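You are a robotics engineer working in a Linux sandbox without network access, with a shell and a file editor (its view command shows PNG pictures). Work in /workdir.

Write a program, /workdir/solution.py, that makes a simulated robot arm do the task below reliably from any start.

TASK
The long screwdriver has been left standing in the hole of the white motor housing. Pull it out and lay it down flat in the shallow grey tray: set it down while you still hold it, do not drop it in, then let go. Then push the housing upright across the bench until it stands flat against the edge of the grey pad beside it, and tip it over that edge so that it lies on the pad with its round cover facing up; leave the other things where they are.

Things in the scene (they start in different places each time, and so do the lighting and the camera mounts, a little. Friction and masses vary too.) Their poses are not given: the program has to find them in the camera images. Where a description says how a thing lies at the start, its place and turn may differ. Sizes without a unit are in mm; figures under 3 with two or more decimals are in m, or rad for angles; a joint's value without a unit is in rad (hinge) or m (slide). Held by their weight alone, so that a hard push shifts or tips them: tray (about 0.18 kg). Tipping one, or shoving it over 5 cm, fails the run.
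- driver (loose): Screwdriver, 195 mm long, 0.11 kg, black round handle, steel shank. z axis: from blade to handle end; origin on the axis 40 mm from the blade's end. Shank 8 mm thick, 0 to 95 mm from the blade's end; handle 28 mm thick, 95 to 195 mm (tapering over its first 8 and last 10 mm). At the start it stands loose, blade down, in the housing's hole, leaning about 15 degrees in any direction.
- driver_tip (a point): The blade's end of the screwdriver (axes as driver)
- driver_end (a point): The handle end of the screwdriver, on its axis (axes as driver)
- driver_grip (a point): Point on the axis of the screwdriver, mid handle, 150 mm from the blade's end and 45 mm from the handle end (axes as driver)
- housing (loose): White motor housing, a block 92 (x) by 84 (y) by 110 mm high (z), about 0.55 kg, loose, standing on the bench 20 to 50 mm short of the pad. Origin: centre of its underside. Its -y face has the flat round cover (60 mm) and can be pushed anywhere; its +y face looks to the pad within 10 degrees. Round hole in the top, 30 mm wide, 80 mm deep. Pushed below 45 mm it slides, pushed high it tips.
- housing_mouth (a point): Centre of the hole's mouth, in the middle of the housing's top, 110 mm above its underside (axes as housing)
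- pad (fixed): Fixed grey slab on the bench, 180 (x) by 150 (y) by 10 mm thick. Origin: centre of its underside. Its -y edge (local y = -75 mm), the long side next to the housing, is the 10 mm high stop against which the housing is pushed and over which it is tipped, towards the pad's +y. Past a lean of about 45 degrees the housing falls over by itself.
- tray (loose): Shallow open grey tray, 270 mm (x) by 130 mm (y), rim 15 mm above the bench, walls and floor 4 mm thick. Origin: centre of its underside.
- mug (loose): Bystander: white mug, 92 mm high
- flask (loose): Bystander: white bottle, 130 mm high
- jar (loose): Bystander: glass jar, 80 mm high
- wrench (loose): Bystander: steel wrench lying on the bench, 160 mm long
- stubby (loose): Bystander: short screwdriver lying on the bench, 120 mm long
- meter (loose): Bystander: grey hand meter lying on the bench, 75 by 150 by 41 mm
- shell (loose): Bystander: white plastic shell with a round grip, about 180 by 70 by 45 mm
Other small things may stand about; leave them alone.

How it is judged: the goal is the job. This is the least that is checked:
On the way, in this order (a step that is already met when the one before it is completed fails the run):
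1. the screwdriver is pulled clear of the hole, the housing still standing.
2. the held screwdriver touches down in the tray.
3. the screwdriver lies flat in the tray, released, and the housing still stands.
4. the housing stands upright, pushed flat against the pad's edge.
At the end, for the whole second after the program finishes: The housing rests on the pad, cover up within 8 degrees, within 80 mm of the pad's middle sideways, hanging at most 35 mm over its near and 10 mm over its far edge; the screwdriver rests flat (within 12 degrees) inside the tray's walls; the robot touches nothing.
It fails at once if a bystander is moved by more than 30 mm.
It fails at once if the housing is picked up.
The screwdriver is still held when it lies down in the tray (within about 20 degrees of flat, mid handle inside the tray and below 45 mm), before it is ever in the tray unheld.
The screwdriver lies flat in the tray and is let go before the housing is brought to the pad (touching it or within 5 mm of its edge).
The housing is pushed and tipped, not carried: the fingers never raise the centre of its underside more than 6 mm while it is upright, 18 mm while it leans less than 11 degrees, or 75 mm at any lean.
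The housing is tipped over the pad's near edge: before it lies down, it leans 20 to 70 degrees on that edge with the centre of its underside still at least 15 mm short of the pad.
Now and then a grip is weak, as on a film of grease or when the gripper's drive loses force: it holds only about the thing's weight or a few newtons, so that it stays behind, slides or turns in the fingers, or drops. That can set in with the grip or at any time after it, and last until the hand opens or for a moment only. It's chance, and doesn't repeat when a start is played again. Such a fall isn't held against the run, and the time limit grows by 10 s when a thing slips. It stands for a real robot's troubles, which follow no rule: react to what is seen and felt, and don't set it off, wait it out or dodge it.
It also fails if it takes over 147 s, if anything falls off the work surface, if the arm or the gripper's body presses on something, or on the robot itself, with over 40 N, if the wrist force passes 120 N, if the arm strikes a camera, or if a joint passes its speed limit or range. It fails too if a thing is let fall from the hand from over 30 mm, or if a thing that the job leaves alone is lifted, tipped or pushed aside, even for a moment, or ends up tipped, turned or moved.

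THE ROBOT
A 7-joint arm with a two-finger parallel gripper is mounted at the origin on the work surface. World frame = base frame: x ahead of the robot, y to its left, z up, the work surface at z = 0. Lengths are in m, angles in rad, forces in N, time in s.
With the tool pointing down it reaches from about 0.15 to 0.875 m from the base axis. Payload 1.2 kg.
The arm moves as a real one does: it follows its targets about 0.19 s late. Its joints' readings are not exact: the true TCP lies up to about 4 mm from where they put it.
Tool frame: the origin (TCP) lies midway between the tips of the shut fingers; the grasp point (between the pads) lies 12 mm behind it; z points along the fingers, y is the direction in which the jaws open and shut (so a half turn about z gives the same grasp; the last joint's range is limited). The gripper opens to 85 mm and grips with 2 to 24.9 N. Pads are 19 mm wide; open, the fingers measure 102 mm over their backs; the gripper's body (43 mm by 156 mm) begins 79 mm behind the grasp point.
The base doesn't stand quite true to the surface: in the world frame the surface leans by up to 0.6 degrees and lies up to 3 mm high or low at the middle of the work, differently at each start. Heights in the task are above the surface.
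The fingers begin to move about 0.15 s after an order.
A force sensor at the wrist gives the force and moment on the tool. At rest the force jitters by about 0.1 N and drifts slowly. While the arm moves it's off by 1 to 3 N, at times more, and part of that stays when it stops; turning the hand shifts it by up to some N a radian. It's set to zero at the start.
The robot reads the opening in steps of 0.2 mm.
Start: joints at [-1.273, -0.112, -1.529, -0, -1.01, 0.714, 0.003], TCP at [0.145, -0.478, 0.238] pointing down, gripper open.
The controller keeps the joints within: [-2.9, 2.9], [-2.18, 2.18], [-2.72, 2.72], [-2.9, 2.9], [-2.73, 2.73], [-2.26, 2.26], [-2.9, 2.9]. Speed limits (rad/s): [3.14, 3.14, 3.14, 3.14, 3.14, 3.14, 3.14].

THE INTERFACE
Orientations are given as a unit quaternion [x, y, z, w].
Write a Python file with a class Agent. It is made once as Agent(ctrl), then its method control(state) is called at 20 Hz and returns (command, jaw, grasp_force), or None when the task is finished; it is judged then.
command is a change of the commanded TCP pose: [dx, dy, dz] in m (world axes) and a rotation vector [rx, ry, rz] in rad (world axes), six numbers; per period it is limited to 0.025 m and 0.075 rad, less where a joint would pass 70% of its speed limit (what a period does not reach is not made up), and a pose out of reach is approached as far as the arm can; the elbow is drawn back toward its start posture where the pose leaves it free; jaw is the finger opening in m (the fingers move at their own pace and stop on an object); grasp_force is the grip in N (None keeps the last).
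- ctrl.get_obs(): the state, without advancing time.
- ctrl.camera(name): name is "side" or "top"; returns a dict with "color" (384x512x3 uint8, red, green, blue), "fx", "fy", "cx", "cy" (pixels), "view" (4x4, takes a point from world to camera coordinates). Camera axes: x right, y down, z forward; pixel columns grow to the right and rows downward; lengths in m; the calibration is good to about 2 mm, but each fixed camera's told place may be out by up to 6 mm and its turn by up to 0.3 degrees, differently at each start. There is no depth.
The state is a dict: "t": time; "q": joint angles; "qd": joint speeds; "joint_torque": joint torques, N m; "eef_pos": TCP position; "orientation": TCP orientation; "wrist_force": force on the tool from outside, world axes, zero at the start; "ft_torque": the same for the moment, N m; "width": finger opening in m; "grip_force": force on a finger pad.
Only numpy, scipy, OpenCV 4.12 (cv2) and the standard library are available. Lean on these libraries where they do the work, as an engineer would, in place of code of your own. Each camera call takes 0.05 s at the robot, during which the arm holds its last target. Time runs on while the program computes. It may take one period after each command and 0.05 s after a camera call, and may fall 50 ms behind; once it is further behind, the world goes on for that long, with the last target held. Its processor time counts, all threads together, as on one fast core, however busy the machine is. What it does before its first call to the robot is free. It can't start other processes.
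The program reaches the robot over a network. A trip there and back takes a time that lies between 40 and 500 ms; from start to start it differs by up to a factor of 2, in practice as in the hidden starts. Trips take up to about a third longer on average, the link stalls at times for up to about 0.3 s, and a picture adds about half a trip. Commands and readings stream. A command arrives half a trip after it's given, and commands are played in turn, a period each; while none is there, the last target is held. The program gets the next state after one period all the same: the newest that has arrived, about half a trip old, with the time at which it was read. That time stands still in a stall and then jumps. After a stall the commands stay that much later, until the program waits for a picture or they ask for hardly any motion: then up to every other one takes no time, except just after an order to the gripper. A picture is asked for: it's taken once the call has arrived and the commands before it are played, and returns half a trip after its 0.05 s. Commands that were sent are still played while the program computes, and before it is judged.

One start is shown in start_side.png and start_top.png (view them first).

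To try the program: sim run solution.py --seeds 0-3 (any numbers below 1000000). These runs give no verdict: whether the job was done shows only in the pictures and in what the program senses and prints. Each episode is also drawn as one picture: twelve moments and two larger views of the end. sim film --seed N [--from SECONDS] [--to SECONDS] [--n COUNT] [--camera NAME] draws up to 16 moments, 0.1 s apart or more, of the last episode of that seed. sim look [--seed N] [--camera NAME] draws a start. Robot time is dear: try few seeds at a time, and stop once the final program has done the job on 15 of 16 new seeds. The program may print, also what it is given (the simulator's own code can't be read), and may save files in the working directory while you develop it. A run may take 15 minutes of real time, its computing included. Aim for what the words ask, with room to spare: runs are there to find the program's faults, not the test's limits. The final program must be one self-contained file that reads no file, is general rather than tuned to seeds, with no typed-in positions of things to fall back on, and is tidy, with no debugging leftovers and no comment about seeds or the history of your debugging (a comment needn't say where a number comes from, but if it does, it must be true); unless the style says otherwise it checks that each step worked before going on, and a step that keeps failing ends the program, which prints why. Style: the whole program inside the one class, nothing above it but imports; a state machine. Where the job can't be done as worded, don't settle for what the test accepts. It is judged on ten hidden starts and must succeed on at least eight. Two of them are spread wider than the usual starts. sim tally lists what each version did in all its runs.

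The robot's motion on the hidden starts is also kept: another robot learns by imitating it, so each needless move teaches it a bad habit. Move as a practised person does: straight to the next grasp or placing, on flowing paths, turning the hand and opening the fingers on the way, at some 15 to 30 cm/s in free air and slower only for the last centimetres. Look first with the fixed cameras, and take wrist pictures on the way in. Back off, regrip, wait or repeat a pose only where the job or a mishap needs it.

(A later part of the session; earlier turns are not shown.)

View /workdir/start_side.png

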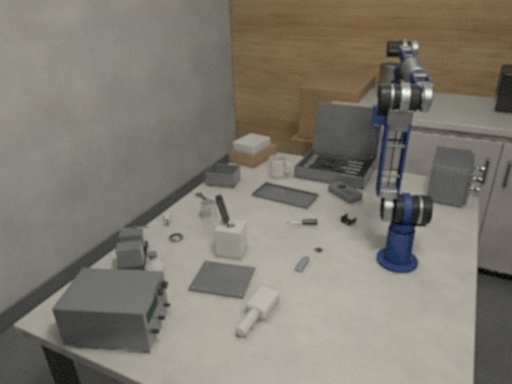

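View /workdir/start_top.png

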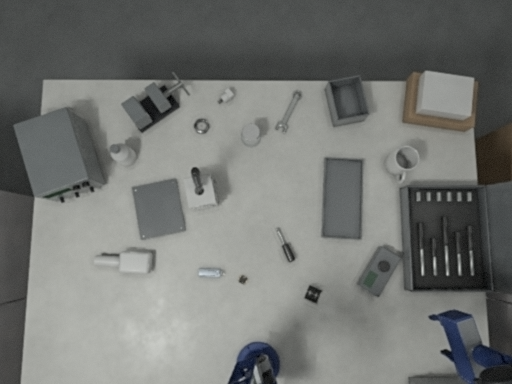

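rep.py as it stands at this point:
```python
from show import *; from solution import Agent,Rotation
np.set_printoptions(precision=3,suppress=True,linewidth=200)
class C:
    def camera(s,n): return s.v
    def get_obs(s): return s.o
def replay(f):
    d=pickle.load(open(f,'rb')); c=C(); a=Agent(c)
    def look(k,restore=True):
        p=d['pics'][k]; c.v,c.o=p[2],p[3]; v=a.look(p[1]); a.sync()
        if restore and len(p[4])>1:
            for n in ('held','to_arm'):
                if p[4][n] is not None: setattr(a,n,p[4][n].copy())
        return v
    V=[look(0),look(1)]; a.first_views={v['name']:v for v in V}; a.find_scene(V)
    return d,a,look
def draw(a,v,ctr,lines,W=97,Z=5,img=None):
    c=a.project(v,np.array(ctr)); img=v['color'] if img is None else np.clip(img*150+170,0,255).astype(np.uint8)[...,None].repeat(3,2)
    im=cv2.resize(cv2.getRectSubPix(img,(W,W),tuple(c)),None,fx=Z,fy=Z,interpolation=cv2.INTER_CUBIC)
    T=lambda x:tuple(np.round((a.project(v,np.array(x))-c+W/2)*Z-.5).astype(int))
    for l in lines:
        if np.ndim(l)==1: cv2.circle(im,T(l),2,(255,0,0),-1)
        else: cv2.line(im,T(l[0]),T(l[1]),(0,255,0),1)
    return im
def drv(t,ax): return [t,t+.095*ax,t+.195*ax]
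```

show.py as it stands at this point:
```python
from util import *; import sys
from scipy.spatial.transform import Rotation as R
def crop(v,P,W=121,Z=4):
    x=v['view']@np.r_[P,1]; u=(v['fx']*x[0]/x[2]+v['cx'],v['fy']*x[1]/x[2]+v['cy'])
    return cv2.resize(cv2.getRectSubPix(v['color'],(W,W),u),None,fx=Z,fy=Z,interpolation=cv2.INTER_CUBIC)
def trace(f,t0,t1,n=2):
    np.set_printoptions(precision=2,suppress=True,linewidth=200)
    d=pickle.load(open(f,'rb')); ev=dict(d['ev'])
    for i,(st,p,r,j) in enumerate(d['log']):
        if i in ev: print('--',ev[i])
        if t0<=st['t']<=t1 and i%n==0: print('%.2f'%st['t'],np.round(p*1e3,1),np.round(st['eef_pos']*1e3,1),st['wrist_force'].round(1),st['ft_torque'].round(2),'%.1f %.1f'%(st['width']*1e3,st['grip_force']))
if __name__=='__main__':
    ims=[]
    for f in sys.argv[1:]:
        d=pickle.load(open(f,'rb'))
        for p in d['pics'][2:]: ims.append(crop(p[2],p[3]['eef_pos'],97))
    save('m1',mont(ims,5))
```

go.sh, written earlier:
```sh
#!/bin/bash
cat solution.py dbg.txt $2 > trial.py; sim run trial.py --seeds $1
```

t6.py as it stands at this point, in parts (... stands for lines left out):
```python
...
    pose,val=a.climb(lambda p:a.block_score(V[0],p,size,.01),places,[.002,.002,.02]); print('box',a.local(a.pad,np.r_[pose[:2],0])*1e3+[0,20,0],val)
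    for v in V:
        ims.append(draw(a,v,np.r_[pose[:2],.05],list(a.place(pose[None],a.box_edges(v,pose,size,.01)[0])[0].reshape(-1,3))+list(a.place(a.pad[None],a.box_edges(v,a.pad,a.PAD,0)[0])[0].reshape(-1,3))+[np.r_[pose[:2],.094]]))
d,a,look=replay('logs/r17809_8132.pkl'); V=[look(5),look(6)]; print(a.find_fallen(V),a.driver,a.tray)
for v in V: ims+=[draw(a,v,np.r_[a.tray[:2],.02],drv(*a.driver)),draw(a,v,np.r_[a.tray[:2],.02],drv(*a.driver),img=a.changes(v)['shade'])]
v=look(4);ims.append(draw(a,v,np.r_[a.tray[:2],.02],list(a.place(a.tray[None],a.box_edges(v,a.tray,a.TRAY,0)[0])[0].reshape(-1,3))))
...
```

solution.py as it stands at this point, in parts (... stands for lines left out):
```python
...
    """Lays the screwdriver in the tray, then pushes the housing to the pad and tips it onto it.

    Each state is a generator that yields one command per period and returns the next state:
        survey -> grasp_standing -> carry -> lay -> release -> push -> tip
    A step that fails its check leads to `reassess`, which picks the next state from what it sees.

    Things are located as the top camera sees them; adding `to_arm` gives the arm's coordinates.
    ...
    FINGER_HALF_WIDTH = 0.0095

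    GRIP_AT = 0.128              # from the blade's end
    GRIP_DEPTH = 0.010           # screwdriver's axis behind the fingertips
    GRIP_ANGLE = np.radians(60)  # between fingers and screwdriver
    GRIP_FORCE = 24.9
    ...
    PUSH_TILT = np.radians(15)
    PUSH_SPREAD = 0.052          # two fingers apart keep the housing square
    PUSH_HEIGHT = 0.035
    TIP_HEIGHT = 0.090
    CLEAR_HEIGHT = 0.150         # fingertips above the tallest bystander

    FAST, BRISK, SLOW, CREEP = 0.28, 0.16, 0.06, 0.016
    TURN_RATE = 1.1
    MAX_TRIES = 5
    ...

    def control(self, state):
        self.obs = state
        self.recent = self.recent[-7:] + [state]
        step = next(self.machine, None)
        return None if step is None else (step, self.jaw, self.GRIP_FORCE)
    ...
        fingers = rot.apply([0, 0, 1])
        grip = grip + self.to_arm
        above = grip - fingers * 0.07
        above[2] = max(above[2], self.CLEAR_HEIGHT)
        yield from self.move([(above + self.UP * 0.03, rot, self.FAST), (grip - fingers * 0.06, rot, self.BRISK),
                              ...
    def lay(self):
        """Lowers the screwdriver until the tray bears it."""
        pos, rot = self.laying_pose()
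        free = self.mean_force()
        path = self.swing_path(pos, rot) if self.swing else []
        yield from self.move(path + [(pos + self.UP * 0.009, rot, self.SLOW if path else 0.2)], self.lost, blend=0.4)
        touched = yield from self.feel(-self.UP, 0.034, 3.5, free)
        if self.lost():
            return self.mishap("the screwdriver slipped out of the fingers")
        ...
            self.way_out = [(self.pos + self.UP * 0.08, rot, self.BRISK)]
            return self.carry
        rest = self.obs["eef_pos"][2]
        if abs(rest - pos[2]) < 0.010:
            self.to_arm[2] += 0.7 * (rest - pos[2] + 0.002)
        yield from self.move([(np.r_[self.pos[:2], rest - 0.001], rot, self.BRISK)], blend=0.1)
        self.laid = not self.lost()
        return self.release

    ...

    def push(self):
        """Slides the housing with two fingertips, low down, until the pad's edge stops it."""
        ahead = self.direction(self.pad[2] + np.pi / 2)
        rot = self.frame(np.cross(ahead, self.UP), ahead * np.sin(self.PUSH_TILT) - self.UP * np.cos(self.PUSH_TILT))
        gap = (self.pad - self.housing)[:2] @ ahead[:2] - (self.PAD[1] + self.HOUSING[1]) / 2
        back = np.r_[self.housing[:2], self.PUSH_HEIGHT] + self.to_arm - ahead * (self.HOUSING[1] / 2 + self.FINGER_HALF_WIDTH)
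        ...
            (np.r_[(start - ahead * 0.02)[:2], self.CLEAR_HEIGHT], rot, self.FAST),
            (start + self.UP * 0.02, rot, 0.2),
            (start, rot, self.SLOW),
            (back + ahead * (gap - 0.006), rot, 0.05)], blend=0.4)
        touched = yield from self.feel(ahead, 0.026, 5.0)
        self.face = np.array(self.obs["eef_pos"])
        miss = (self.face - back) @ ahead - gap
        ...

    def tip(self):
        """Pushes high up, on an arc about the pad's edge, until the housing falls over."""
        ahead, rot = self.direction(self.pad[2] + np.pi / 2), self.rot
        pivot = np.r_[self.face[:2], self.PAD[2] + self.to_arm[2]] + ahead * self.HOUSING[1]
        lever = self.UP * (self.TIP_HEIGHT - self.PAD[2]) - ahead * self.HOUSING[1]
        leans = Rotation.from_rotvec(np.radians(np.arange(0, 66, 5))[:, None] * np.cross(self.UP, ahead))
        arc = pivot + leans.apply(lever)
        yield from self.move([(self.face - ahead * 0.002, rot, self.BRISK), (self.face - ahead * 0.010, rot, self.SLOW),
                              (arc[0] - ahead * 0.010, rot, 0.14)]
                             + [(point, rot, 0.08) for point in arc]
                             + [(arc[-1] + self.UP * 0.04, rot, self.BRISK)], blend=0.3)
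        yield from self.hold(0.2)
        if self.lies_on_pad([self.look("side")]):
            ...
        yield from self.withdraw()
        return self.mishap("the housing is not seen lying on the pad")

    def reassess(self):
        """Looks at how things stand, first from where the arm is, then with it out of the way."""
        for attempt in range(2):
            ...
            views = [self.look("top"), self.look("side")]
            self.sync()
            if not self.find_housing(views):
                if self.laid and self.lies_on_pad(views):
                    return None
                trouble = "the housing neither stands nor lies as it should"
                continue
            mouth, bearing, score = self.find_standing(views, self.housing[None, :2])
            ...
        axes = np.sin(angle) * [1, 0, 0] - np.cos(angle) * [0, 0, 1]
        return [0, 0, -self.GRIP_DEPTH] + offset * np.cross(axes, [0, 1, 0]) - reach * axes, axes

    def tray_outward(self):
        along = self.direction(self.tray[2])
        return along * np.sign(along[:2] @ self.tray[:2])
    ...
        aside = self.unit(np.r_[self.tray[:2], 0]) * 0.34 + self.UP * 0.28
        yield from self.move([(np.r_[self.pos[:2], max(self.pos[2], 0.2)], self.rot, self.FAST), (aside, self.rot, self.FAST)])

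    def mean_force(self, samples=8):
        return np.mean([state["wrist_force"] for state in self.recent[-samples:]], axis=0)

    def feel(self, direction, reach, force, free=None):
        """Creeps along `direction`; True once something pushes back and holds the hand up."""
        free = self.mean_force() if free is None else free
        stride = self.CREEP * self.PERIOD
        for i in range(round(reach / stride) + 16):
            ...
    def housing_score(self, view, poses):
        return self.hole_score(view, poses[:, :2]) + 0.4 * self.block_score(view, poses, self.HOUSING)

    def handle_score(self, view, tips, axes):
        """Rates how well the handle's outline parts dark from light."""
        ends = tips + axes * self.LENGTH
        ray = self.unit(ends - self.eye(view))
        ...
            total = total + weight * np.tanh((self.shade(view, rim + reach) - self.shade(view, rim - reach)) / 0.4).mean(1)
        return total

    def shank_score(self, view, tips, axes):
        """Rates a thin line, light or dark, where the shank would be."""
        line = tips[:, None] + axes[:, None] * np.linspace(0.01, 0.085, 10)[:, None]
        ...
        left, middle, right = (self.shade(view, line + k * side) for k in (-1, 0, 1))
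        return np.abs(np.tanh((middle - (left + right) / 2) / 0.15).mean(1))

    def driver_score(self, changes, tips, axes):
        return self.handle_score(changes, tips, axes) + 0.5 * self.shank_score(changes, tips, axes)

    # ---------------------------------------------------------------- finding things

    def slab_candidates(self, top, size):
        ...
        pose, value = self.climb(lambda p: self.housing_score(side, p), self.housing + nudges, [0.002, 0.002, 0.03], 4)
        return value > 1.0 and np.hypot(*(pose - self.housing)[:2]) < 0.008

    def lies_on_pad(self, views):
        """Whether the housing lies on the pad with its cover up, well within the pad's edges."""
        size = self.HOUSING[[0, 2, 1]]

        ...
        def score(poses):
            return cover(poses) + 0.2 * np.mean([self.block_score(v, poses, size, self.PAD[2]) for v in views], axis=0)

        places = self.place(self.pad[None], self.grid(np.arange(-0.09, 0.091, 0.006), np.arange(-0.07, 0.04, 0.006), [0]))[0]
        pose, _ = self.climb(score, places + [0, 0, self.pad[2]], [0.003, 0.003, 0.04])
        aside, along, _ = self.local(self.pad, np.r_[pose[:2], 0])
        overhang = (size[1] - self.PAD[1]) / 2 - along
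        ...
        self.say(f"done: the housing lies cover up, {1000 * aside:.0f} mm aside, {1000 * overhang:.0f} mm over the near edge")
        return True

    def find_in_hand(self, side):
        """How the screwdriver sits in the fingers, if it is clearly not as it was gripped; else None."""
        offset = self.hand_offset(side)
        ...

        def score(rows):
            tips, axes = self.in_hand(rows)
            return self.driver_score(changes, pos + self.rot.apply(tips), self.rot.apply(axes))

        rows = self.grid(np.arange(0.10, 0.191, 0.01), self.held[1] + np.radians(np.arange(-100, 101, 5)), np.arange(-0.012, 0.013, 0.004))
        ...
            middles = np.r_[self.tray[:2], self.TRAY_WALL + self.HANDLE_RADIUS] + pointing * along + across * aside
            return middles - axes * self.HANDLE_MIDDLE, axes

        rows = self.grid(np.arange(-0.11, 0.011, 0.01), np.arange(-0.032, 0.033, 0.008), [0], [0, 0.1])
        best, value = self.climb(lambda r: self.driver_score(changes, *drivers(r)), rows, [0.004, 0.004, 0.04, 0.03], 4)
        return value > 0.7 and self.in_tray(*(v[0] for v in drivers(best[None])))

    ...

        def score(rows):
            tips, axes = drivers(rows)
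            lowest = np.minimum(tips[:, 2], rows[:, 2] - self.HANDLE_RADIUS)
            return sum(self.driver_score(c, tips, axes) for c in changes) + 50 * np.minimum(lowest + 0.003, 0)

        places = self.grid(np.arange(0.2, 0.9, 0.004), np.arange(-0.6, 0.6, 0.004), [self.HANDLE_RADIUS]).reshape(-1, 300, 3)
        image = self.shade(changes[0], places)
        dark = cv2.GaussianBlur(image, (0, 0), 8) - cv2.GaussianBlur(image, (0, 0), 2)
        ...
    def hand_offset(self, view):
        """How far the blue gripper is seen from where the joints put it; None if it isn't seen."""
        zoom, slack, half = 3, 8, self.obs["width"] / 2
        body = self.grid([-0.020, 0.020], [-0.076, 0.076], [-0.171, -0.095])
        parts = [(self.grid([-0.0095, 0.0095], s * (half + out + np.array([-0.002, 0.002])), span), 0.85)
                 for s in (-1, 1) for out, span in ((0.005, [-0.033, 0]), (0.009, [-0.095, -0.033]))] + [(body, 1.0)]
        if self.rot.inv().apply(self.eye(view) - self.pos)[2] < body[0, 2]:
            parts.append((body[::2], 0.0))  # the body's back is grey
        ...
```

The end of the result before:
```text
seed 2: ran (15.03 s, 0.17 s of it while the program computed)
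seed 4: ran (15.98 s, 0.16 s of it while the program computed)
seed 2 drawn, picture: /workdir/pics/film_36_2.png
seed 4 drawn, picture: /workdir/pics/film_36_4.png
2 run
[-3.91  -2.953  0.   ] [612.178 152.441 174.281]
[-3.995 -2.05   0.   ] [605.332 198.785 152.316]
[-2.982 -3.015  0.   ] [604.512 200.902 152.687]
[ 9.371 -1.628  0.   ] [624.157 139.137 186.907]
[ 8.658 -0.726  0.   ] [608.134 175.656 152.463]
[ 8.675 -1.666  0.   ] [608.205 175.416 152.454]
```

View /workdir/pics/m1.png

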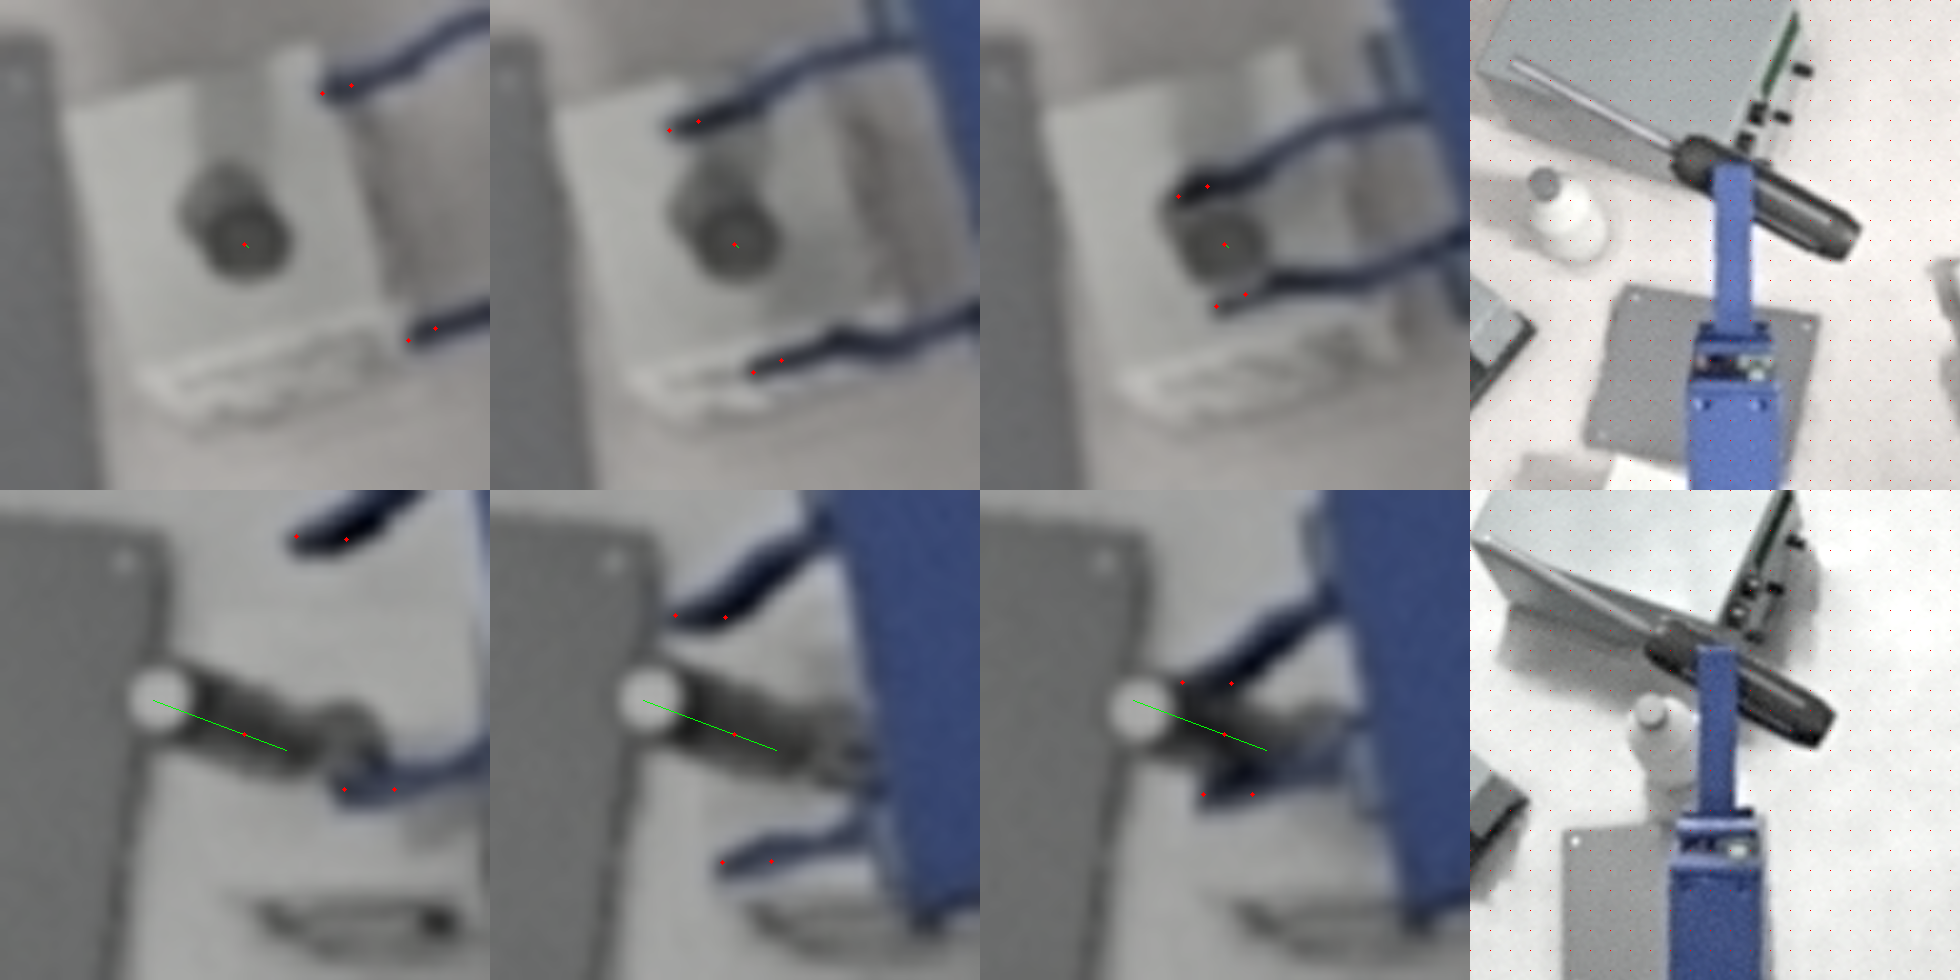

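```bash
cd /workdir; cat > t7.py <<'E'
from rep import *
ims=[]
for f in sys.argv[1:]:
    d,a,look=replay(f); v=look(5); print(a.rot.inv().apply(a.eye(v)-a.pos))
    for y in (.019,.076):
        x=np.arange(-.05,.05,.00025); z=np.arange(.03,-.22,-.00025); g=a.grid(z,x)
        uv=a.project(v,a.rot.apply(np.c_[g[:,1],0*g[:,0]+y,g[:,0]])+a.pos).reshape(len(z),len(x),2).astype(np.float32)
        im=cv2.remap(v['color'],uv,None,cv2.INTER_CUBIC); im=np.clip(im*1.4,0,255).astype(np.uint8); im[::40,::10]=(255,0,0); ims.append(im)
save('m1',mont(ims,4))
E
python3 t7.py $(ls -t logs/r*.pkl|head -2)
```

View /workdir/pics/m1.png

```text
[ 0.     0.781 -0.002]
[ 0.004  0.771 -0.001]
```

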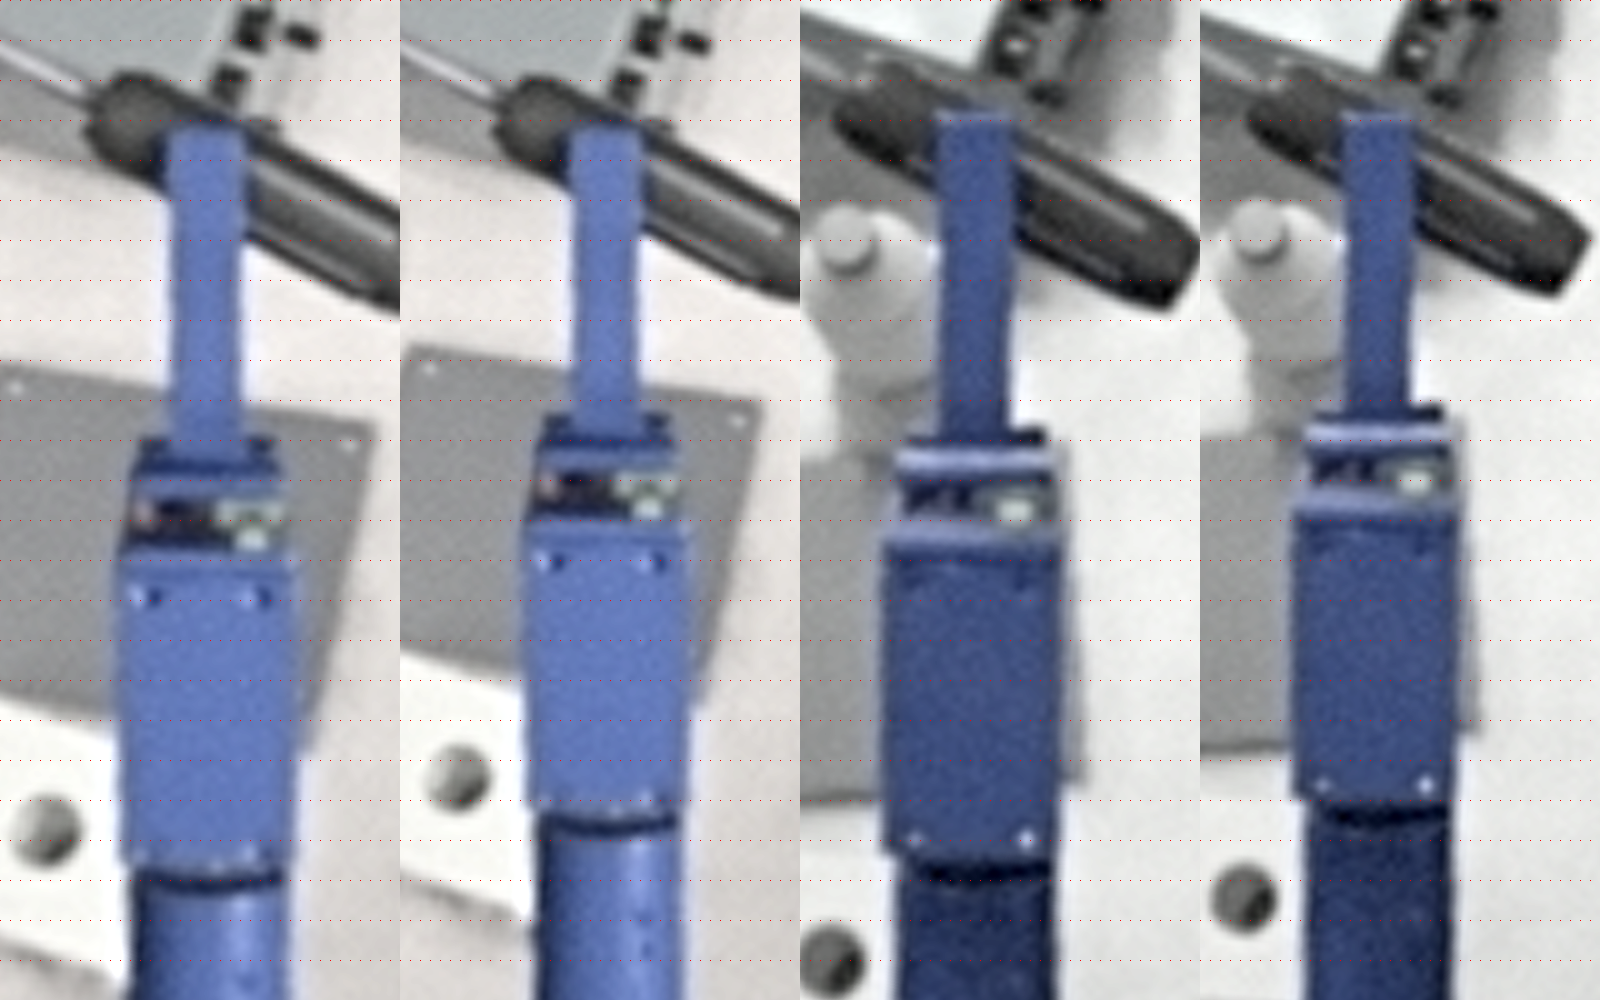

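```bash
cd /workdir; python3 - <<'E'
s=open('solution.py').read()
def rep(a,b,n=1):
    global s
    assert s.count(a)==n,(a,s.count(a)); s=s.replace(a,b)
def between(a,b,new):
    global s
    i=s.index(a); j=s.index(b,i); s=s[:i]+new+s[j:]
rep("push -> tip\n","push -> tip -> inspect <-> seat\n")
rep("GRIP_DEPTH = 0.010 ","GRIP_DEPTH = 0.007 ")
rep("    CLEAR_HEIGHT","    SEAT_HEIGHT = 0.050\n    CLEAR_HEIGHT")  if False else None
rep("    TIP_HEIGHT = 0.090\n","    TIP_HEIGHT = 0.090\n    SEAT_HEIGHT = 0.050\n")
rep("0.06, 0.016","0.06, 0.012")
rep("self.recent[-7:]","self.recent[-13:]")
rep("[-0.171, -0.095]","[-0.173, -0.100]"); rep("[-0.095, -0.033]","[-0.100, -0.033]")
rep("        free = self.mean_force()\n        path","        path")
rep("pos + self.UP * 0.009","pos + self.UP * 0.005")
rep("self.feel(-self.UP, 0.034, 3.5, free)","self.feel(-self.UP, 0.030, 3.0)")
between("        if abs(rest - pos[2])","        self.laid = not","""        self.to_arm[2] += np.clip(0.6 * (rest - pos[2] + 0.004), -0.004, 0.004)
        yield from self.move([(np.r_[self.pos[:2], rest + 0.001], rot, self.BRISK)], blend=0.1)
        yield from self.hold(0.1)
""")
between("        ahead = self.direction(self.pad[2] + np.pi / 2)\n        rot = self.frame","        gap =","        ahead, rot = self.pushing_frame()\n")
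rep("(gap - 0.006)","(gap - 0.002)"); rep("self.feel(ahead, 0.026, 5.0)","self.feel(ahead, 0.020, 4.0)")
rep("ahead, rot = self.direction(self.pad[2] + np.pi / 2), self.rot","ahead, rot = self.pushing_frame()")
rep("np.arange(0, 66, 5)","np.arange(0, 61, 5)")
between("                             + [(arc[-1] + self.UP","    def reassess",'''                             + [(pivot - ahead * 0.05 + self.UP * 0.125, rot, self.BRISK)], blend=0.3)
        return self.inspect

    def inspect(self):
        """Checks that the housing lies on the pad, cover up."""
        yield from self.hold(0.15)
        if self.find_lying([self.look("side")]):
            return self.seat_or_finish()
        yield from self.move([(np.r_[self.pos[:2], self.CLEAR_HEIGHT], self.rot, self.BRISK)])
        yield from self.withdraw()
        return self.mishap("the housing is not seen lying on the pad")

    def seat_or_finish(self):
        if self.overhang > 0.015:
            return self.seat
        self.say("done: the screwdriver lies in the tray and the housing on the pad, cover up")
        return None

    def seat(self):
        """The housing slides back as it falls; this pushes its overhanging end onto the pad."""
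        ahead, rot = self.pushing_frame()
        back = np.r_[self.lying[:2], self.SEAT_HEIGHT] + self.to_arm - ahead * (self.HOUSING[2] / 2 + self.FINGER_HALF_WIDTH)
        start, end = back - ahead * 0.016, back + ahead * (self.overhang + 0.006)
        self.jaw = self.PUSH_SPREAD
        yield from self.move([(np.r_[start[:2], max(self.pos[2] - 0.03, 0.11)], rot, self.BRISK), (start, rot, self.BRISK),
                              (end, rot, self.SLOW), (end, rot, self.SLOW), (end - ahead * 0.02 + self.UP * 0.02, rot, 0.1)], blend=0.3)
        return self.inspect

'''.replace("(end, rot, self.SLOW), (end, rot, self.SLOW)","(end, rot, self.SLOW)"))
rep("""                if self.laid and self.lies_on_pad(views):
                    return None
""","""                if self.laid and self.find_lying(views):
                    return self.seat_or_finish()
""")
rep("    def tray_outward(self):",'''    def pushing_frame(self):
        """The direction square to the pad's edge, and the hand's orientation for pushing that way."""
        ahead = self.direction(self.pad[2] + np.pi / 2)
        return ahead, self.frame(np.cross(ahead, self.UP), ahead * np.sin(self.PUSH_TILT) - self.UP * np.cos(self.PUSH_TILT))

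    def tray_outward(self):''')
between("    def mean_force","    def close",'''    def feel(self, direction, reach, force):
        """Creeps along `direction`; True once the hand is held up and `force` has built against it.

        The sensor drifts, so the force is compared with that of half a second before.
        """
        stride = self.CREEP * self.PERIOD
        for i in range(round(reach / stride) + 16):
            against = [-state["wrist_force"] @ direction for state in self.recent]
            then, now = self.recent[-3], self.recent[-1]
            stalled = (now["eef_pos"] - then["eef_pos"]) @ direction < 0.4 * self.CREEP * (now["t"] - then["t"])
            if np.mean(against[-2:]) - np.median(against[:7]) > (force if stalled else force + 6):
                return True
            if self.lost():
                break
            yield self.step_to(self.pos + direction * stride * (i * stride < reach), self.rot)
        return False

''')
rep("    def lies_on_pad(self","    def find_lying(self")
rep('''Whether the housing lies on the pad with its cover up, well within the pad's edges.''','''Finds the housing lying on the pad with its cover up, and how far it overhangs the near edge.''')
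rep("np.arange(-0.07, 0.04, 0.006)","np.arange(-0.076, 0.04, 0.006)")
between("        pose, _ = self.climb(score, places + [0, 0","    def find_in_hand",'''        self.lying, _ = self.climb(score, places + [0, 0, self.pad[2]], [0.003, 0.003, 0.04])
        aside, along, _ = self.local(self.pad, np.r_[self.lying[:2], 0])
        self.overhang = (size[1] - self.PAD[1]) / 2 - along
        return cover(self.lying[None])[0] > 0.25 and abs(aside) < 0.08 and self.overhang > -0.05

''')
# driver scoring
between("        total = 0\n        for rim","    def shank_score",'''        one, other, end, neck = (weight * np.tanh((self.shade(view, rim + out[:, None] * 0.004)
                                                   - self.shade(view, rim - out[:, None] * 0.004)) / 0.4).mean(1)
                                 for rim, out, weight in parts)
        return one + other - lopsided * np.abs(one - other) + end + neck

''')
rep("def handle_score(self, view, tips, axes):","def handle_score(self, view, tips, axes, lopsided=0.0):")
rep('''parts dark from light."""''','''parts dark from light; `lopsided` marks down one-sided edges."""''')
between("    def driver_score","    # ---------------------------------------------------------------- finding",'''    def driver_score(self, view, changes, tips, axes):
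        """Rates a screwdriver that shows both in the view and among its changes since the start."""
        handle = (self.handle_score(view, tips, axes, 0.7) + self.handle_score(changes, tips, axes, 0.3)) / 2
        return handle + 0.7 * self.shank_score(changes, tips, axes)

''')
rep("self.driver_score(changes, pos +","self.driver_score(side, changes, pos +")
rep("self.driver_score(changes, *drivers(r))","self.driver_score(side, changes, *drivers(r))")
rep("np.arange(-0.11, 0.011, 0.01), np.arange(-0.032, 0.033, 0.008)","np.arange(-0.065, -0.029, 0.007), np.arange(-0.032, 0.033, 0.008)")
rep("[0.004, 0.004, 0.04, 0.03], 4)","[0.003, 0.004, 0.04, 0.03], 4)")
between("            lowest = np.minimum","        places = self.grid(np.arange(0.2",'''            underside = tips[:, None] + axes[:, None] * np.array([[0], [0.05], [0.105], [0.15], [0.19]]) - self.UP * [[0], [0.004], [0.014], [0.014], [0.012]]
            points = underside.reshape(-1, 3)
            afloat = (points[:, 2] - self.ground_height(points)).reshape(len(rows), -1).min(1)
            penalty = np.clip(50 * (afloat - 0.008), 0, 0.8) + np.clip(50 * (-underside[..., 2].min(1) - 0.004), 0, None)
            return sum(self.driver_score(v, c, tips, axes) for v, c in zip(views, changes)) - penalty

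''')
open('solution.py','w').write(s)
d=open('dbg.txt').read()
d=d.replace("    def tip(s):","""    def find_lying(s,*a):
        r=s._spy(_Base.find_lying,['aside'],*a); print('    lying',r,'overhang %.0f'%(s.overhang*1e3)); return r
    def release(s):
        print('    rest %.1f rel %.1f'%(s.pos[2]*1e3,(s.pos[2]-s.laying_pose()[0][2])*1e3),'grip',round(max(r['grip_force'] for r in s.recent),1))
        return (yield from super().release())
    def tip(s):""")
open('dbg.txt','w').write(d)
E
python3 -c "
from rep import *
d,a,look=replay('logs/r17809_8132.pkl')
for k in range(5,len(d['pics']),2):
    V=[look(k),look(k+1)]; print(a.find_fallen(V),a.driver)
"; ./go.sh 2,6-8
```

```text
3.4863806996949114 (array([ 0.665, -0.312,  0.005]), array([-0.999, -0.035,  0.001]))
2.7327650591050614 (array([ 0.65 , -0.286,  0.02 ]), array([-0.998,  0.043,  0.035]))
2.8056353889074 (array([ 0.66 , -0.284,  0.021]), array([-1.  ,  0.02,  0.02]))
2.218893541951138 (array([ 0.274, -0.31 ,  0.006]), array([ 0.859, -0.485,  0.164]))
3.473506884287598 (array([ 0.665, -0.311,  0.005]), array([-0.999, -0.041,  0.003]))
2.850833261383033 (array([ 0.658, -0.284,  0.022]), array([-1.   ,  0.006,  0.002]))
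seed 2: ran (29.79 s, 0.17 s of it while the program computed)
  peaks (forces smoothed over 0.04 s; joint_speed as a share of its limit): {'wrist_N': 12.73, 'joint_speed': 0.52}
  printed:
        find_standing {'value': 3.421}
        hand_offset {'value': 0.914, 'offset': [0.008, 0.0, 0.001]}
        find_in_hand {'value': 1.585, 'as_gripped': 1.573, 'seen': [0.129, 1.069, -0.004], 'offset': [0.007, 0.004, -0.001]}
        rest 8.3 rel -5.4 grip 27.9
        lies_under_hand {'value': 1.498, 'best': [-0.051, 0.007, -0.101, -0.076]}
        housing_unmoved {'value': 2.05}
        push miss 0.2
        find_lying {'aside': 0.011}
        lying True overhang 34
        find_lying {'aside': 0.01}
        lying True overhang 2
     28.32 s  done: the screwdriver lies in the tray and the housing on the pad, cover up
    logs/r18266_14872.pkl to_arm [-8.4 -0.2 -3.6] qmax [1.3 0.4 1.8 0.7 1.1 0.9 1.8]
seed 6: ran (29.8 s, 0.17 s of it while the program computed)
  peaks (forces smoothed over 0.04 s; joint_speed as a share of its limit): {'wrist_N': 13.05, 'joint_speed': 0.46}
  printed:
        find_standing {'value': 2.933}
        hand_offset {'value': 0.961, 'offset': [-0.001, -0.0, -0.0]}
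        find_in_hand {'value': 2.265, 'as_gripped': 2.222, 'seen': [0.125, 1.069, 0.0], 'offset': [-0.003, -0.001, -0.001]}
        rest 16.5 rel -2.1 grip 24.9
        lies_under_hand {'value': 1.438, 'best': [-0.054, 0.019, -0.042, -0.041]}
        housing_unmoved {'value': 2.221}
        push miss 1.9
        find_lying {'aside': 0.02}
        lying True overhang 35
        find_lying {'aside': 0.019}
        lying True overhang 2
     28.28 s  done: the screwdriver lies in the tray and the housing on the pad, cover up
    logs/r18263_14868.pkl to_arm [0.9 0.  1.3] qmax [1.3 0.5 1.7 0.8 1.1 0.9 1.5]
seed 7: ran (28.65 s, 0.17 s of it while the program computed)
  peaks (forces smoothed over 0.04 s; joint_speed as a share of its limit): {'wrist_N': 14.09, 'joint_speed': 0.44}
  printed:
        find_standing {'value': 4.27}
        hand_offset {'value': 0.959, 'offset': [-0.002, 0.001, -0.0]}
        find_in_hand {'value': 1.778, 'as_gripped': 1.766, 'seen': [0.127, 1.057, 0.004], 'offset': [-0.002, -0.002, 0.001]}
        rest 15.6 rel -2.5 grip 24.9
        lies_under_hand {'value': 1.069, 'best': [-0.054, 0.016, -0.074, -0.051]}
        housing_unmoved {'value': 2.14}
        push miss 2.6
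        find_lying {'aside': -0.001}
        lying True overhang 35
        find_lying {'aside': -0.002}
        lying True overhang 7
     27.16 s  done: the screwdriver lies in the tray and the housing on the pad, cover up
    logs/r18269_14870.pkl to_arm [ 2.  -0.9  0.8] qmax [1.3 0.6 2.2 1.1 1.1 1.1 1.6]
seed 8: ran (30.39 s, 0.17 s of it while the program computed)
  peaks (forces smoothed over 0.04 s; joint_speed as a share of its limit): {'wrist_N': 13.94, 'joint_speed': 0.49}
  printed:
        find_standing {'value': 3.925}
        hand_offset {'value': 0.962, 'offset': [0.001, -0.001, 0.0]}
        find_in_hand {'value': 1.925, 'as_gripped': 1.876, 'seen': [0.133, 1.033, 0.006], 'offset': [-0.002, -0.002, 0.002]}
        rest 19.1 rel -1.1 grip 24.8
        lies_under_hand {'value': 1.299, 'best': [-0.048, 0.008, -0.061, -0.061]}
        housing_unmoved {'value': 2.417}
        push miss 1.3
        find_lying {'aside': 0.018}
        lying True overhang 37
        find_lying {'aside': 0.015}
        lying True overhang 5
     28.83 s  done: the screwdriver lies in the tray and the housing on the pad, cover up
    logs/r18265_14873.pkl to_arm [-1.   0.9  2.9] qmax [1.3 0.5 1.9 1.  1.1 1.1 1.6]
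seed 2 drawn, picture: /workdir/pics/film_40_2.png
seed 6 drawn, picture: /workdir/pics/film_40_6.png
seed 7 drawn, picture: /workdir/pics/film_40_7.png
seed 8 drawn, picture: /workdir/pics/film_40_8.png
4 run
```

View /workdir/pics/film_40_7.png

```bash
cd /workdir; python3 -c "
from show import *
trace('logs/r18266_14872.pkl',13.8,17); trace('logs/r18269_14870.pkl',12.6,16); trace('logs/r18269_14870.pkl',23.5,28)"
```

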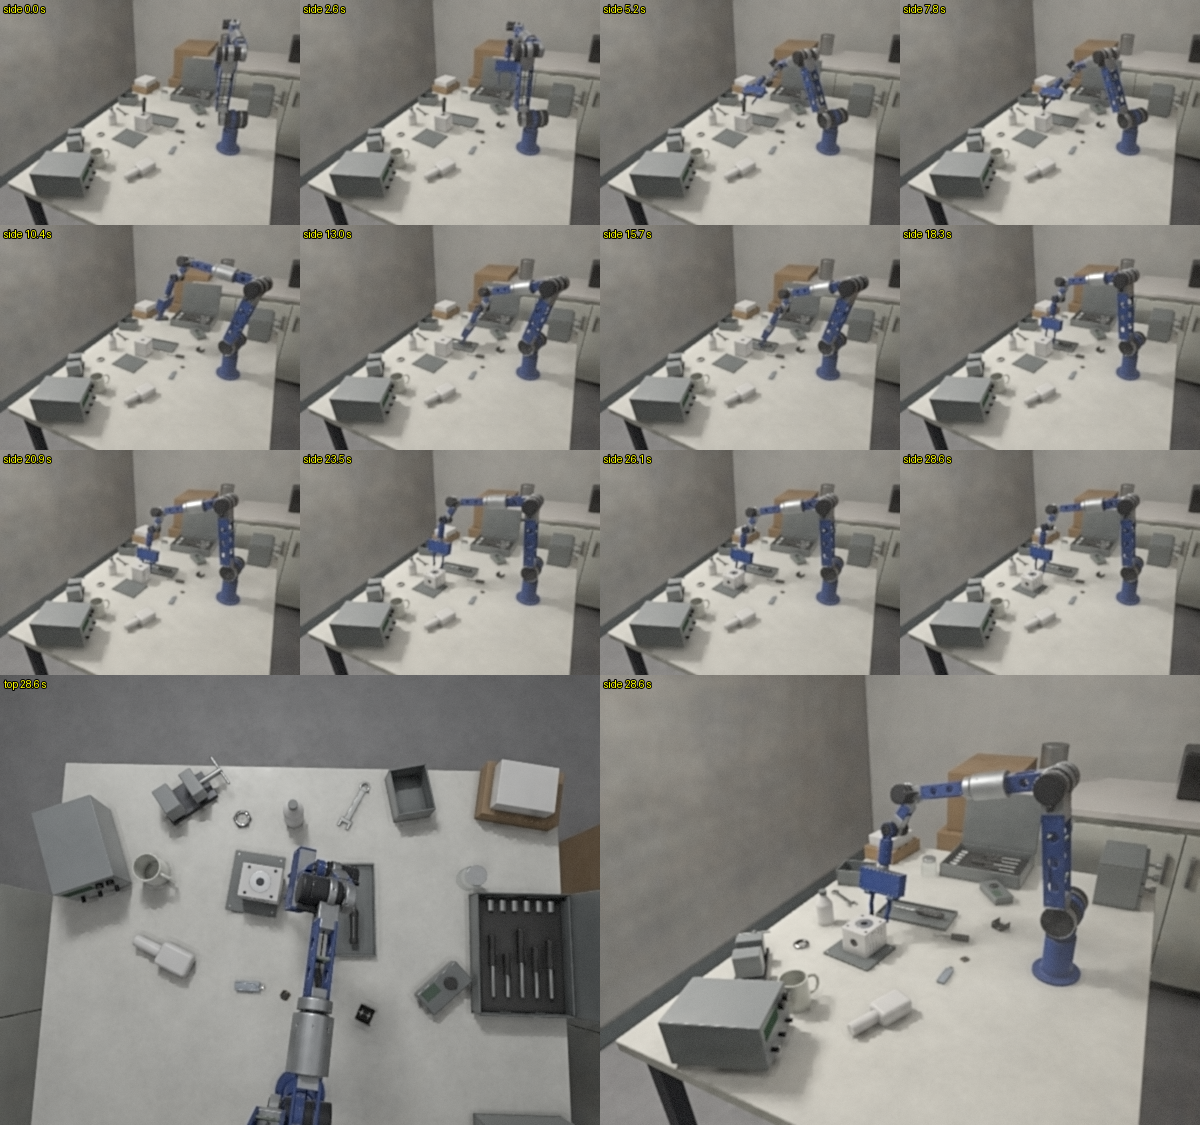

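```text
-- grasp_standing
-- carry
-- lay
13.86 [ 538.8 -314.1   10.3] [ 537.8 -316.4   17.7] [-0.4  1.4 -0.8] [-0.01  0.27  0.  ] 27.3 24.8
13.96 [ 538.8 -314.1    9.1] [ 537.7 -316.4   16.4] [-0.4  2.1 -0.5] [0.01 0.28 0.01] 27.3 24.8
14.05 [ 538.8 -314.1    7.9] [ 537.7 -316.3   15.2] [-0.2  1.8 -0.4] [-0.    0.26  0.01] 27.3 24.8
14.16 [ 538.8 -314.1    6.7] [ 537.6 -316.3   13.9] [-0.3  1.7 -0.3] [0.01 0.26 0.01] 27.3 24.8
14.25 [ 538.8 -314.1    5.5] [ 537.6 -316.3   12.8] [-0.4  1.8 -0.6] [0.01 0.27 0.01] 27.3 24.8
14.34 [ 538.8 -314.1    4.3] [ 537.8 -316.4   11.8] [-0.5  2.1 -0.6] [0.   0.21 0.  ] 27.3 24.8
14.45 [ 538.8 -314.1    3.1] [ 538.  -316.6   10.8] [-0.6  1.9  0.2] [0.03 0.12 0.02] 27.3 24.8
14.56 [ 538.8 -314.1    1.9] [ 538.2 -316.7    9.7] [-0.7  1.7  0.5] [0.03 0.05 0.03] 27.3 24.8
14.66 [ 538.8 -314.1    0.7] [ 538.3 -316.8    8.7] [-0.6  2.3  1.4] [ 0.04 -0.01  0.03] 27.3 24.8
14.75 [ 538.8 -314.1   -0.5] [ 538.3 -316.9    7.6] [-0.7  1.6  1.7] [ 0.04 -0.07  0.03] 27.3 24.8
14.85 [ 538.8 -314.1    0.9] [ 538.5 -317.     7.3] [-2.3  2.6  5.2] [ 0.2  -0.12  0.1 ] 27.3 25.9
14.95 [ 538.8 -314.1    7.9] [ 539.5 -317.4    7.2] [-2.6  2.6  7.1] [ 0.2  -0.12  0.09] 27.3 26.6
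15.06 [ 538.8 -314.1    8.3] [ 540.6 -317.8    7.2] [-3.   2.4  8.3] [ 0.19 -0.13  0.12] 27.3 27.1
-- release
15.15 [ 538.8 -314.1    8.3] [ 541.1 -318.1    7.1] [-3.6  3.4 10.8] [ 0.32 -0.22  0.16] 27.3 27.9
15.26 [ 538.8 -314.1    8.3] [ 542.1 -318.6    7.1] [-3.9  3.3 12.2] [ 0.34 -0.25  0.16] 27.3 28.6
15.36 [ 538.8 -314.1    8.3] [ 542.6 -318.8    7.1] [-3.6  3.1 12.8] [ 0.32 -0.27  0.17] 27.3 28.7
-- push
15.45 [ 538.8 -314.1    8.4] [ 542.5 -318.8    7.2] [-1.3  2.1  8.4] [ 0.19 -0.36  0.07] 27.3 27.3
16.15 [ 538.8 -314.1   10.9] [ 536.5 -314.6    7.2] [0.2 2.5 3.5] [ 0.09 -0.16  0.08] 51.9 1.5
16.25 [ 538.8 -314.1   18.9] [ 536.4 -314.7    7.2] [0.1 2.5 3.3] [ 0.1  -0.15  0.08] 51.9 1.4
16.35 [ 538.9 -313.8   32.5] [ 536.3 -314.7    7.2] [0.5 2.5 3.2] [ 0.08 -0.17  0.07] 52.1 1.3
16.45 [ 539.4 -310.6   48.6] [ 536.3 -314.8    7.2] [0.2 2.3 3. ] [ 0.06 -0.13  0.08] 52.1 1.2
16.56 [ 541.1 -301.    65.3] [ 536.3 -314.8    7.3] [0.5 2.3 2.6] [ 0.06 -0.14  0.06] 52.1 1.0
16.66 [ 543.8 -285.5   82.5] [ 534.9 -315.5    7.3] [0.9 2.4 1.3] [ 0.07 -0.06  0.05] 52.1 0.6
16.76 [ 546.9 -267.6   99.9] [ 532.4 -315.     8.9] [-1.2  1.2 -0.1] [-0.01  0.19  0.02] 52.1 0.0
16.86 [ 550.  -249.6  117.3] [ 532.6 -315.4   17.6] [-0.9  1.3 -0. ] [0.   0.19 0.  ] 52.1 0.0
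16.96 [ 553.2 -231.   133.3] [ 534.3 -316.6   31.7] [-0.2  2.   0.1] [-0.    0.17 -0.  ] 52.1 0.0
-- tip
-- inspect
-- seat
-- inspect
-- done: the screwdriver lies in the tray and the housing on the pad, cover up
-- grasp_standing
-- carry
-- lay
12.62 [ 486.  -142.8   20.5] [ 485.9 -143.6   82.5] [-2.3  2.1 -1. ] [ 0.06  0.31 -0.02] 27.3 24.9
12.72 [ 486.  -142.8   19.3] [ 485.8 -143.8   63. ] [-2.8  1.1 -0.9] [ 0.05  0.33 -0.01] 27.3 24.9
12.82 [ 486.  -142.8   18.1] [ 485.5 -144.    46.5] [-2.4  1.2 -1.2] [ 0.04  0.34 -0.03] 27.3 24.9
12.92 [ 486.  -142.8   16.9] [ 485.1 -144.1   33. ] [-3.3  1.5 -1.3] [ 0.05  0.34 -0.04] 27.3 24.9
13.02 [ 486.  -142.8   15.7] [ 485.2 -144.3   25.7] [-2.3  1.1 -1.5] [ 0.03  0.33 -0.03] 27.3 24.9
13.12 [ 486.  -142.8   14.5] [ 485.8 -144.6   22.7] [-2.9  1.1 -1.1] [ 0.05  0.33 -0.04] 27.3 24.9
13.22 [ 486.  -142.8   13.3] [ 486.  -144.7   21.3] [-2.5  0.9 -1.3] [ 0.03  0.32 -0.01] 27.3 24.9
13.32 [ 486.  -142.8   12.1] [ 486.  -144.7   19.8] [-2.5  0.7 -1.2] [ 0.05  0.32 -0.03] 27.3 24.9
13.41 [ 486.  -142.8   10.9] [ 485.9 -144.6   18.6] [-2.6  0.9 -1.1] [ 0.05  0.32 -0.02] 27.3 24.9
13.52 [ 486.  -142.8    9.7] [ 485.9 -144.6   17.2] [-3.1  0.9 -0.7] [ 0.04  0.26 -0.  ] 27.3 24.9
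13.62 [ 486.  -142.8    8.5] [ 486.4 -144.8   16.2] [-2.8  1.3 -0.2] [ 0.06  0.19 -0.02] 27.3 24.9
13.72 [ 486.  -142.8    7.3] [ 486.6 -144.9   15.3] [-3.3  1.   0.1] [ 0.06  0.11 -0.01] 27.3 24.9
13.82 [ 486.  -142.8    6.1] [ 487.1 -145.1   14.7] [-3.7  1.4  2.7] [0.11 0.03 0.01] 27.3 24.9
13.93 [ 486.  -142.8   12.5] [ 488.  -145.3   14.5] [-4.8  1.1  5.6] [0.09 0.   0.01] 27.3 24.9
14.01 [ 486.  -142.8   15.6] [ 488.8 -145.4   14.5] [-5.2  1.3  6.8] [ 0.1 -0.  -0. ] 27.3 24.9
14.12 [ 486.  -142.8   15.6] [ 489.8 -145.8   14.4] [-5.6  2.   9.2] [ 0.18 -0.08  0.05] 27.3 24.9
-- release
14.22 [ 486.  -142.8   15.6] [ 490.7 -146.2   14.2] [-6.5  1.8 11.2] [ 0.21 -0.16  0.05] 27.3 24.9
14.32 [ 486.  -142.8   15.6] [ 491.6 -146.6   14.1] [-7.2  2.1 12.7] [ 0.24 -0.2   0.06] 27.3 24.9
14.42 [ 486.  -142.8   15.6] [ 492.3 -146.9   14. ] [-6.4  2.  12.8] [ 0.25 -0.25  0.06] 27.3 24.9
-- push
15.16 [ 486.  -142.8   16.5] [ 483.5 -144.2   12.5] [-2.5  1.1 -0.3] [ 0.04  0.24 -0.03] 51.9 0.0
15.22 [ 486.  -142.8   21.4] [ 483.9 -143.4   12.7] [-2.3  0.9 -0.5] [ 0.03  0.24 -0.03] 52.1 0.0
15.35 [ 486.  -142.8   32.4] [ 484.4 -143.2   13.1] [-2.6  0.8 -0.4] [ 0.05  0.24 -0.02] 52.1 0.0
15.46 [ 486.3 -142.5   46.4] [ 484.4 -143.2   13.2] [-2.6  1.2 -0.3] [ 0.03  0.26 -0.03] 52.1 0.0
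15.56 [ 487.1 -141.5   59. ] [ 484.6 -143.2   13.3] [-3.   0.9 -0.3] [ 0.04  0.25 -0.02] 52.1 0.0
15.66 [ 488.4 -139.8   69.2] [ 485.  -143.4   13.9] [-3.   0.8 -0.3] [ 0.03  0.25 -0.01] 52.1 0.0
15.76 [ 490.  -137.9   78.6] [ 485.9 -143.7   15.8] [-2.8  0.8 -0.7] [ 0.05  0.26 -0.02] 52.1 0.0
15.85 [ 491.6 -136.    87.9] [ 485.9 -143.6   19.5] [-2.7  1.6 -0.7] [ 0.05  0.25 -0.03] 52.1 0.0
15.95 [ 493.2 -134.    97.2] [ 485.5 -143.9   27.5] [-3.3  0.8 -0.6] [ 0.05  0.27 -0.01] 52.1 0.0
-- tip
-- inspect
-- seat
-- inspect
-- done: the screwdriver lies in the tray and the housing on the pad, cover up
-- grasp_standing
-- carry
-- lay
-- release
-- push
-- tip
-- inspect
23.55 [560.2  13.1 135.8] [566.3  57.9 125.3] [-0.2 -0.6  0.2] [-0.13  0.03  0.01] 52.1 0.0
-- seat
24.31 [560.5  12.9 134.3] [559.7  13.7 134.7] [ 0.3 -1.3  0.3] [-0.14  0.01 -0.  ] 52.1 0.0
24.40 [562.2  11.7 126.5] [559.7  13.6 134.8] [ 0.2 -0.9 -0.2] [-0.13 -0.01  0.  ] 52.1 0.0
24.51 [564.7  10.  112.5] [559.7  13.4 134.8] [-0.2 -1.3 -0.2] [-0.14  0.01  0.01] 52.1 0.0
24.61 [565.9   9.2  96.7] [559.6  13.5 134.8] [-0.2 -1.3 -0.1] [-0.13  0.03  0.01] 52.1 0.0
24.71 [566.1   9.1  80.8] [559.6  12.8 134.8] [-0.3 -1.4 -0. ] [-0.13  0.02  0.  ] 52.1 0.0
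24.80 [566.1   9.3  65.4] [559.7  12.3 134.8] [ 0.  -1.2 -0. ] [-0.14  0.03  0.  ] 52.1 0.0
24.92 [566.4  11.2  54.6] [560.6  11.5 134.6] [ 0.1 -1.   0.6] [-0.1   0.02  0.01] 52.1 0.0
25.01 [567.   15.8  51. ] [564.    9.9 130.7] [ 0.  -0.7  0.3] [-0.12  0.03  0.  ] 52.1 0.0
25.11 [567.7  21.7  50.8] [566.2   8.2 119.4] [ 0.  -1.4  0.1] [-0.12  0.03  0.01] 52.1 0.0
25.21 [568.5  27.7  50.8] [566.4   7.2 103.6] [ 0.3 -1.  -0.1] [-0.13  0.01  0.  ] 52.1 0.0
25.31 [569.3  33.6  50.8] [566.2   7.1  87. ] [ 0.1 -1.   0.4] [-0.12  0.02 -0.  ] 52.1 0.0
25.42 [570.1  39.6  50.8] [565.8   7.1  70.2] [ 0.4 -1.7 -0.2] [-0.13  0.02  0.01] 52.1 0.0
25.52 [570.9  45.5  50.8] [565.6   7.8  58.7] [ 0.3 -0.7 -0. ] [-0.14  0.01  0.02] 52.1 0.0
25.60 [571.7  51.4  50.8] [566.    9.   53.5] [ 0.1 -1.4 -0.2] [-0.14  0.02  0.  ] 52.1 0.0
25.70 [572.5  57.3  50.8] [567.2  14.2  51.2] [ 0.4 -1.2  0.4] [-0.13  0.01 -0.  ] 52.1 0.0
25.82 [573.   61.2  52. ] [568.2  23.4  50.5] [ 0.1 -1.1 -0.2] [-0.14  0.02  0.01] 52.1 0.0
25.92 [572.8  59.6  56.1] [569.3  30.9  50.4] [ 0.1 -2.9 -0.4] [-0.5   0.07  0.01] 52.1 1.0
26.01 [572.   53.6  62.6] [569.6  33.8  50.3] [-0.  -1.8  1.1] [-0.23  0.06  0.04] 52.1 0.6
26.11 [571.2  48.1  68.1] [570.3  38.6  50. ] [ 0.  -3.9  2.3] [-0.43  0.09  0.02] 52.1 1.3
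26.22 [570.9  45.7  70.5] [571.1  45.6  49.6] [-0.2 -4.1  2.2] [-0.48  0.04 -0.  ] 52.1 1.3
26.30 [570.9  45.4  70.8] [571.2  51.2  49.3] [-0.6 -3.7  2.1] [-0.44  0.01 -0.04] 52.1 1.2
-- inspect
26.41 [570.9  45.4  70.8] [571.1  56.7  49.3] [ 0.  -2.3  0.8] [-0.39 -0.05 -0.06] 52.1 0.8
-- done: the screwdriver lies in the tray and the housing on the pad, cover up
26.51 [570.9  45.4  70.8] [570.1  58.   50.4] [ 0.7 -1.9 -1.1] [-0.29 -0.04 -0.04] 52.1 0.3
```

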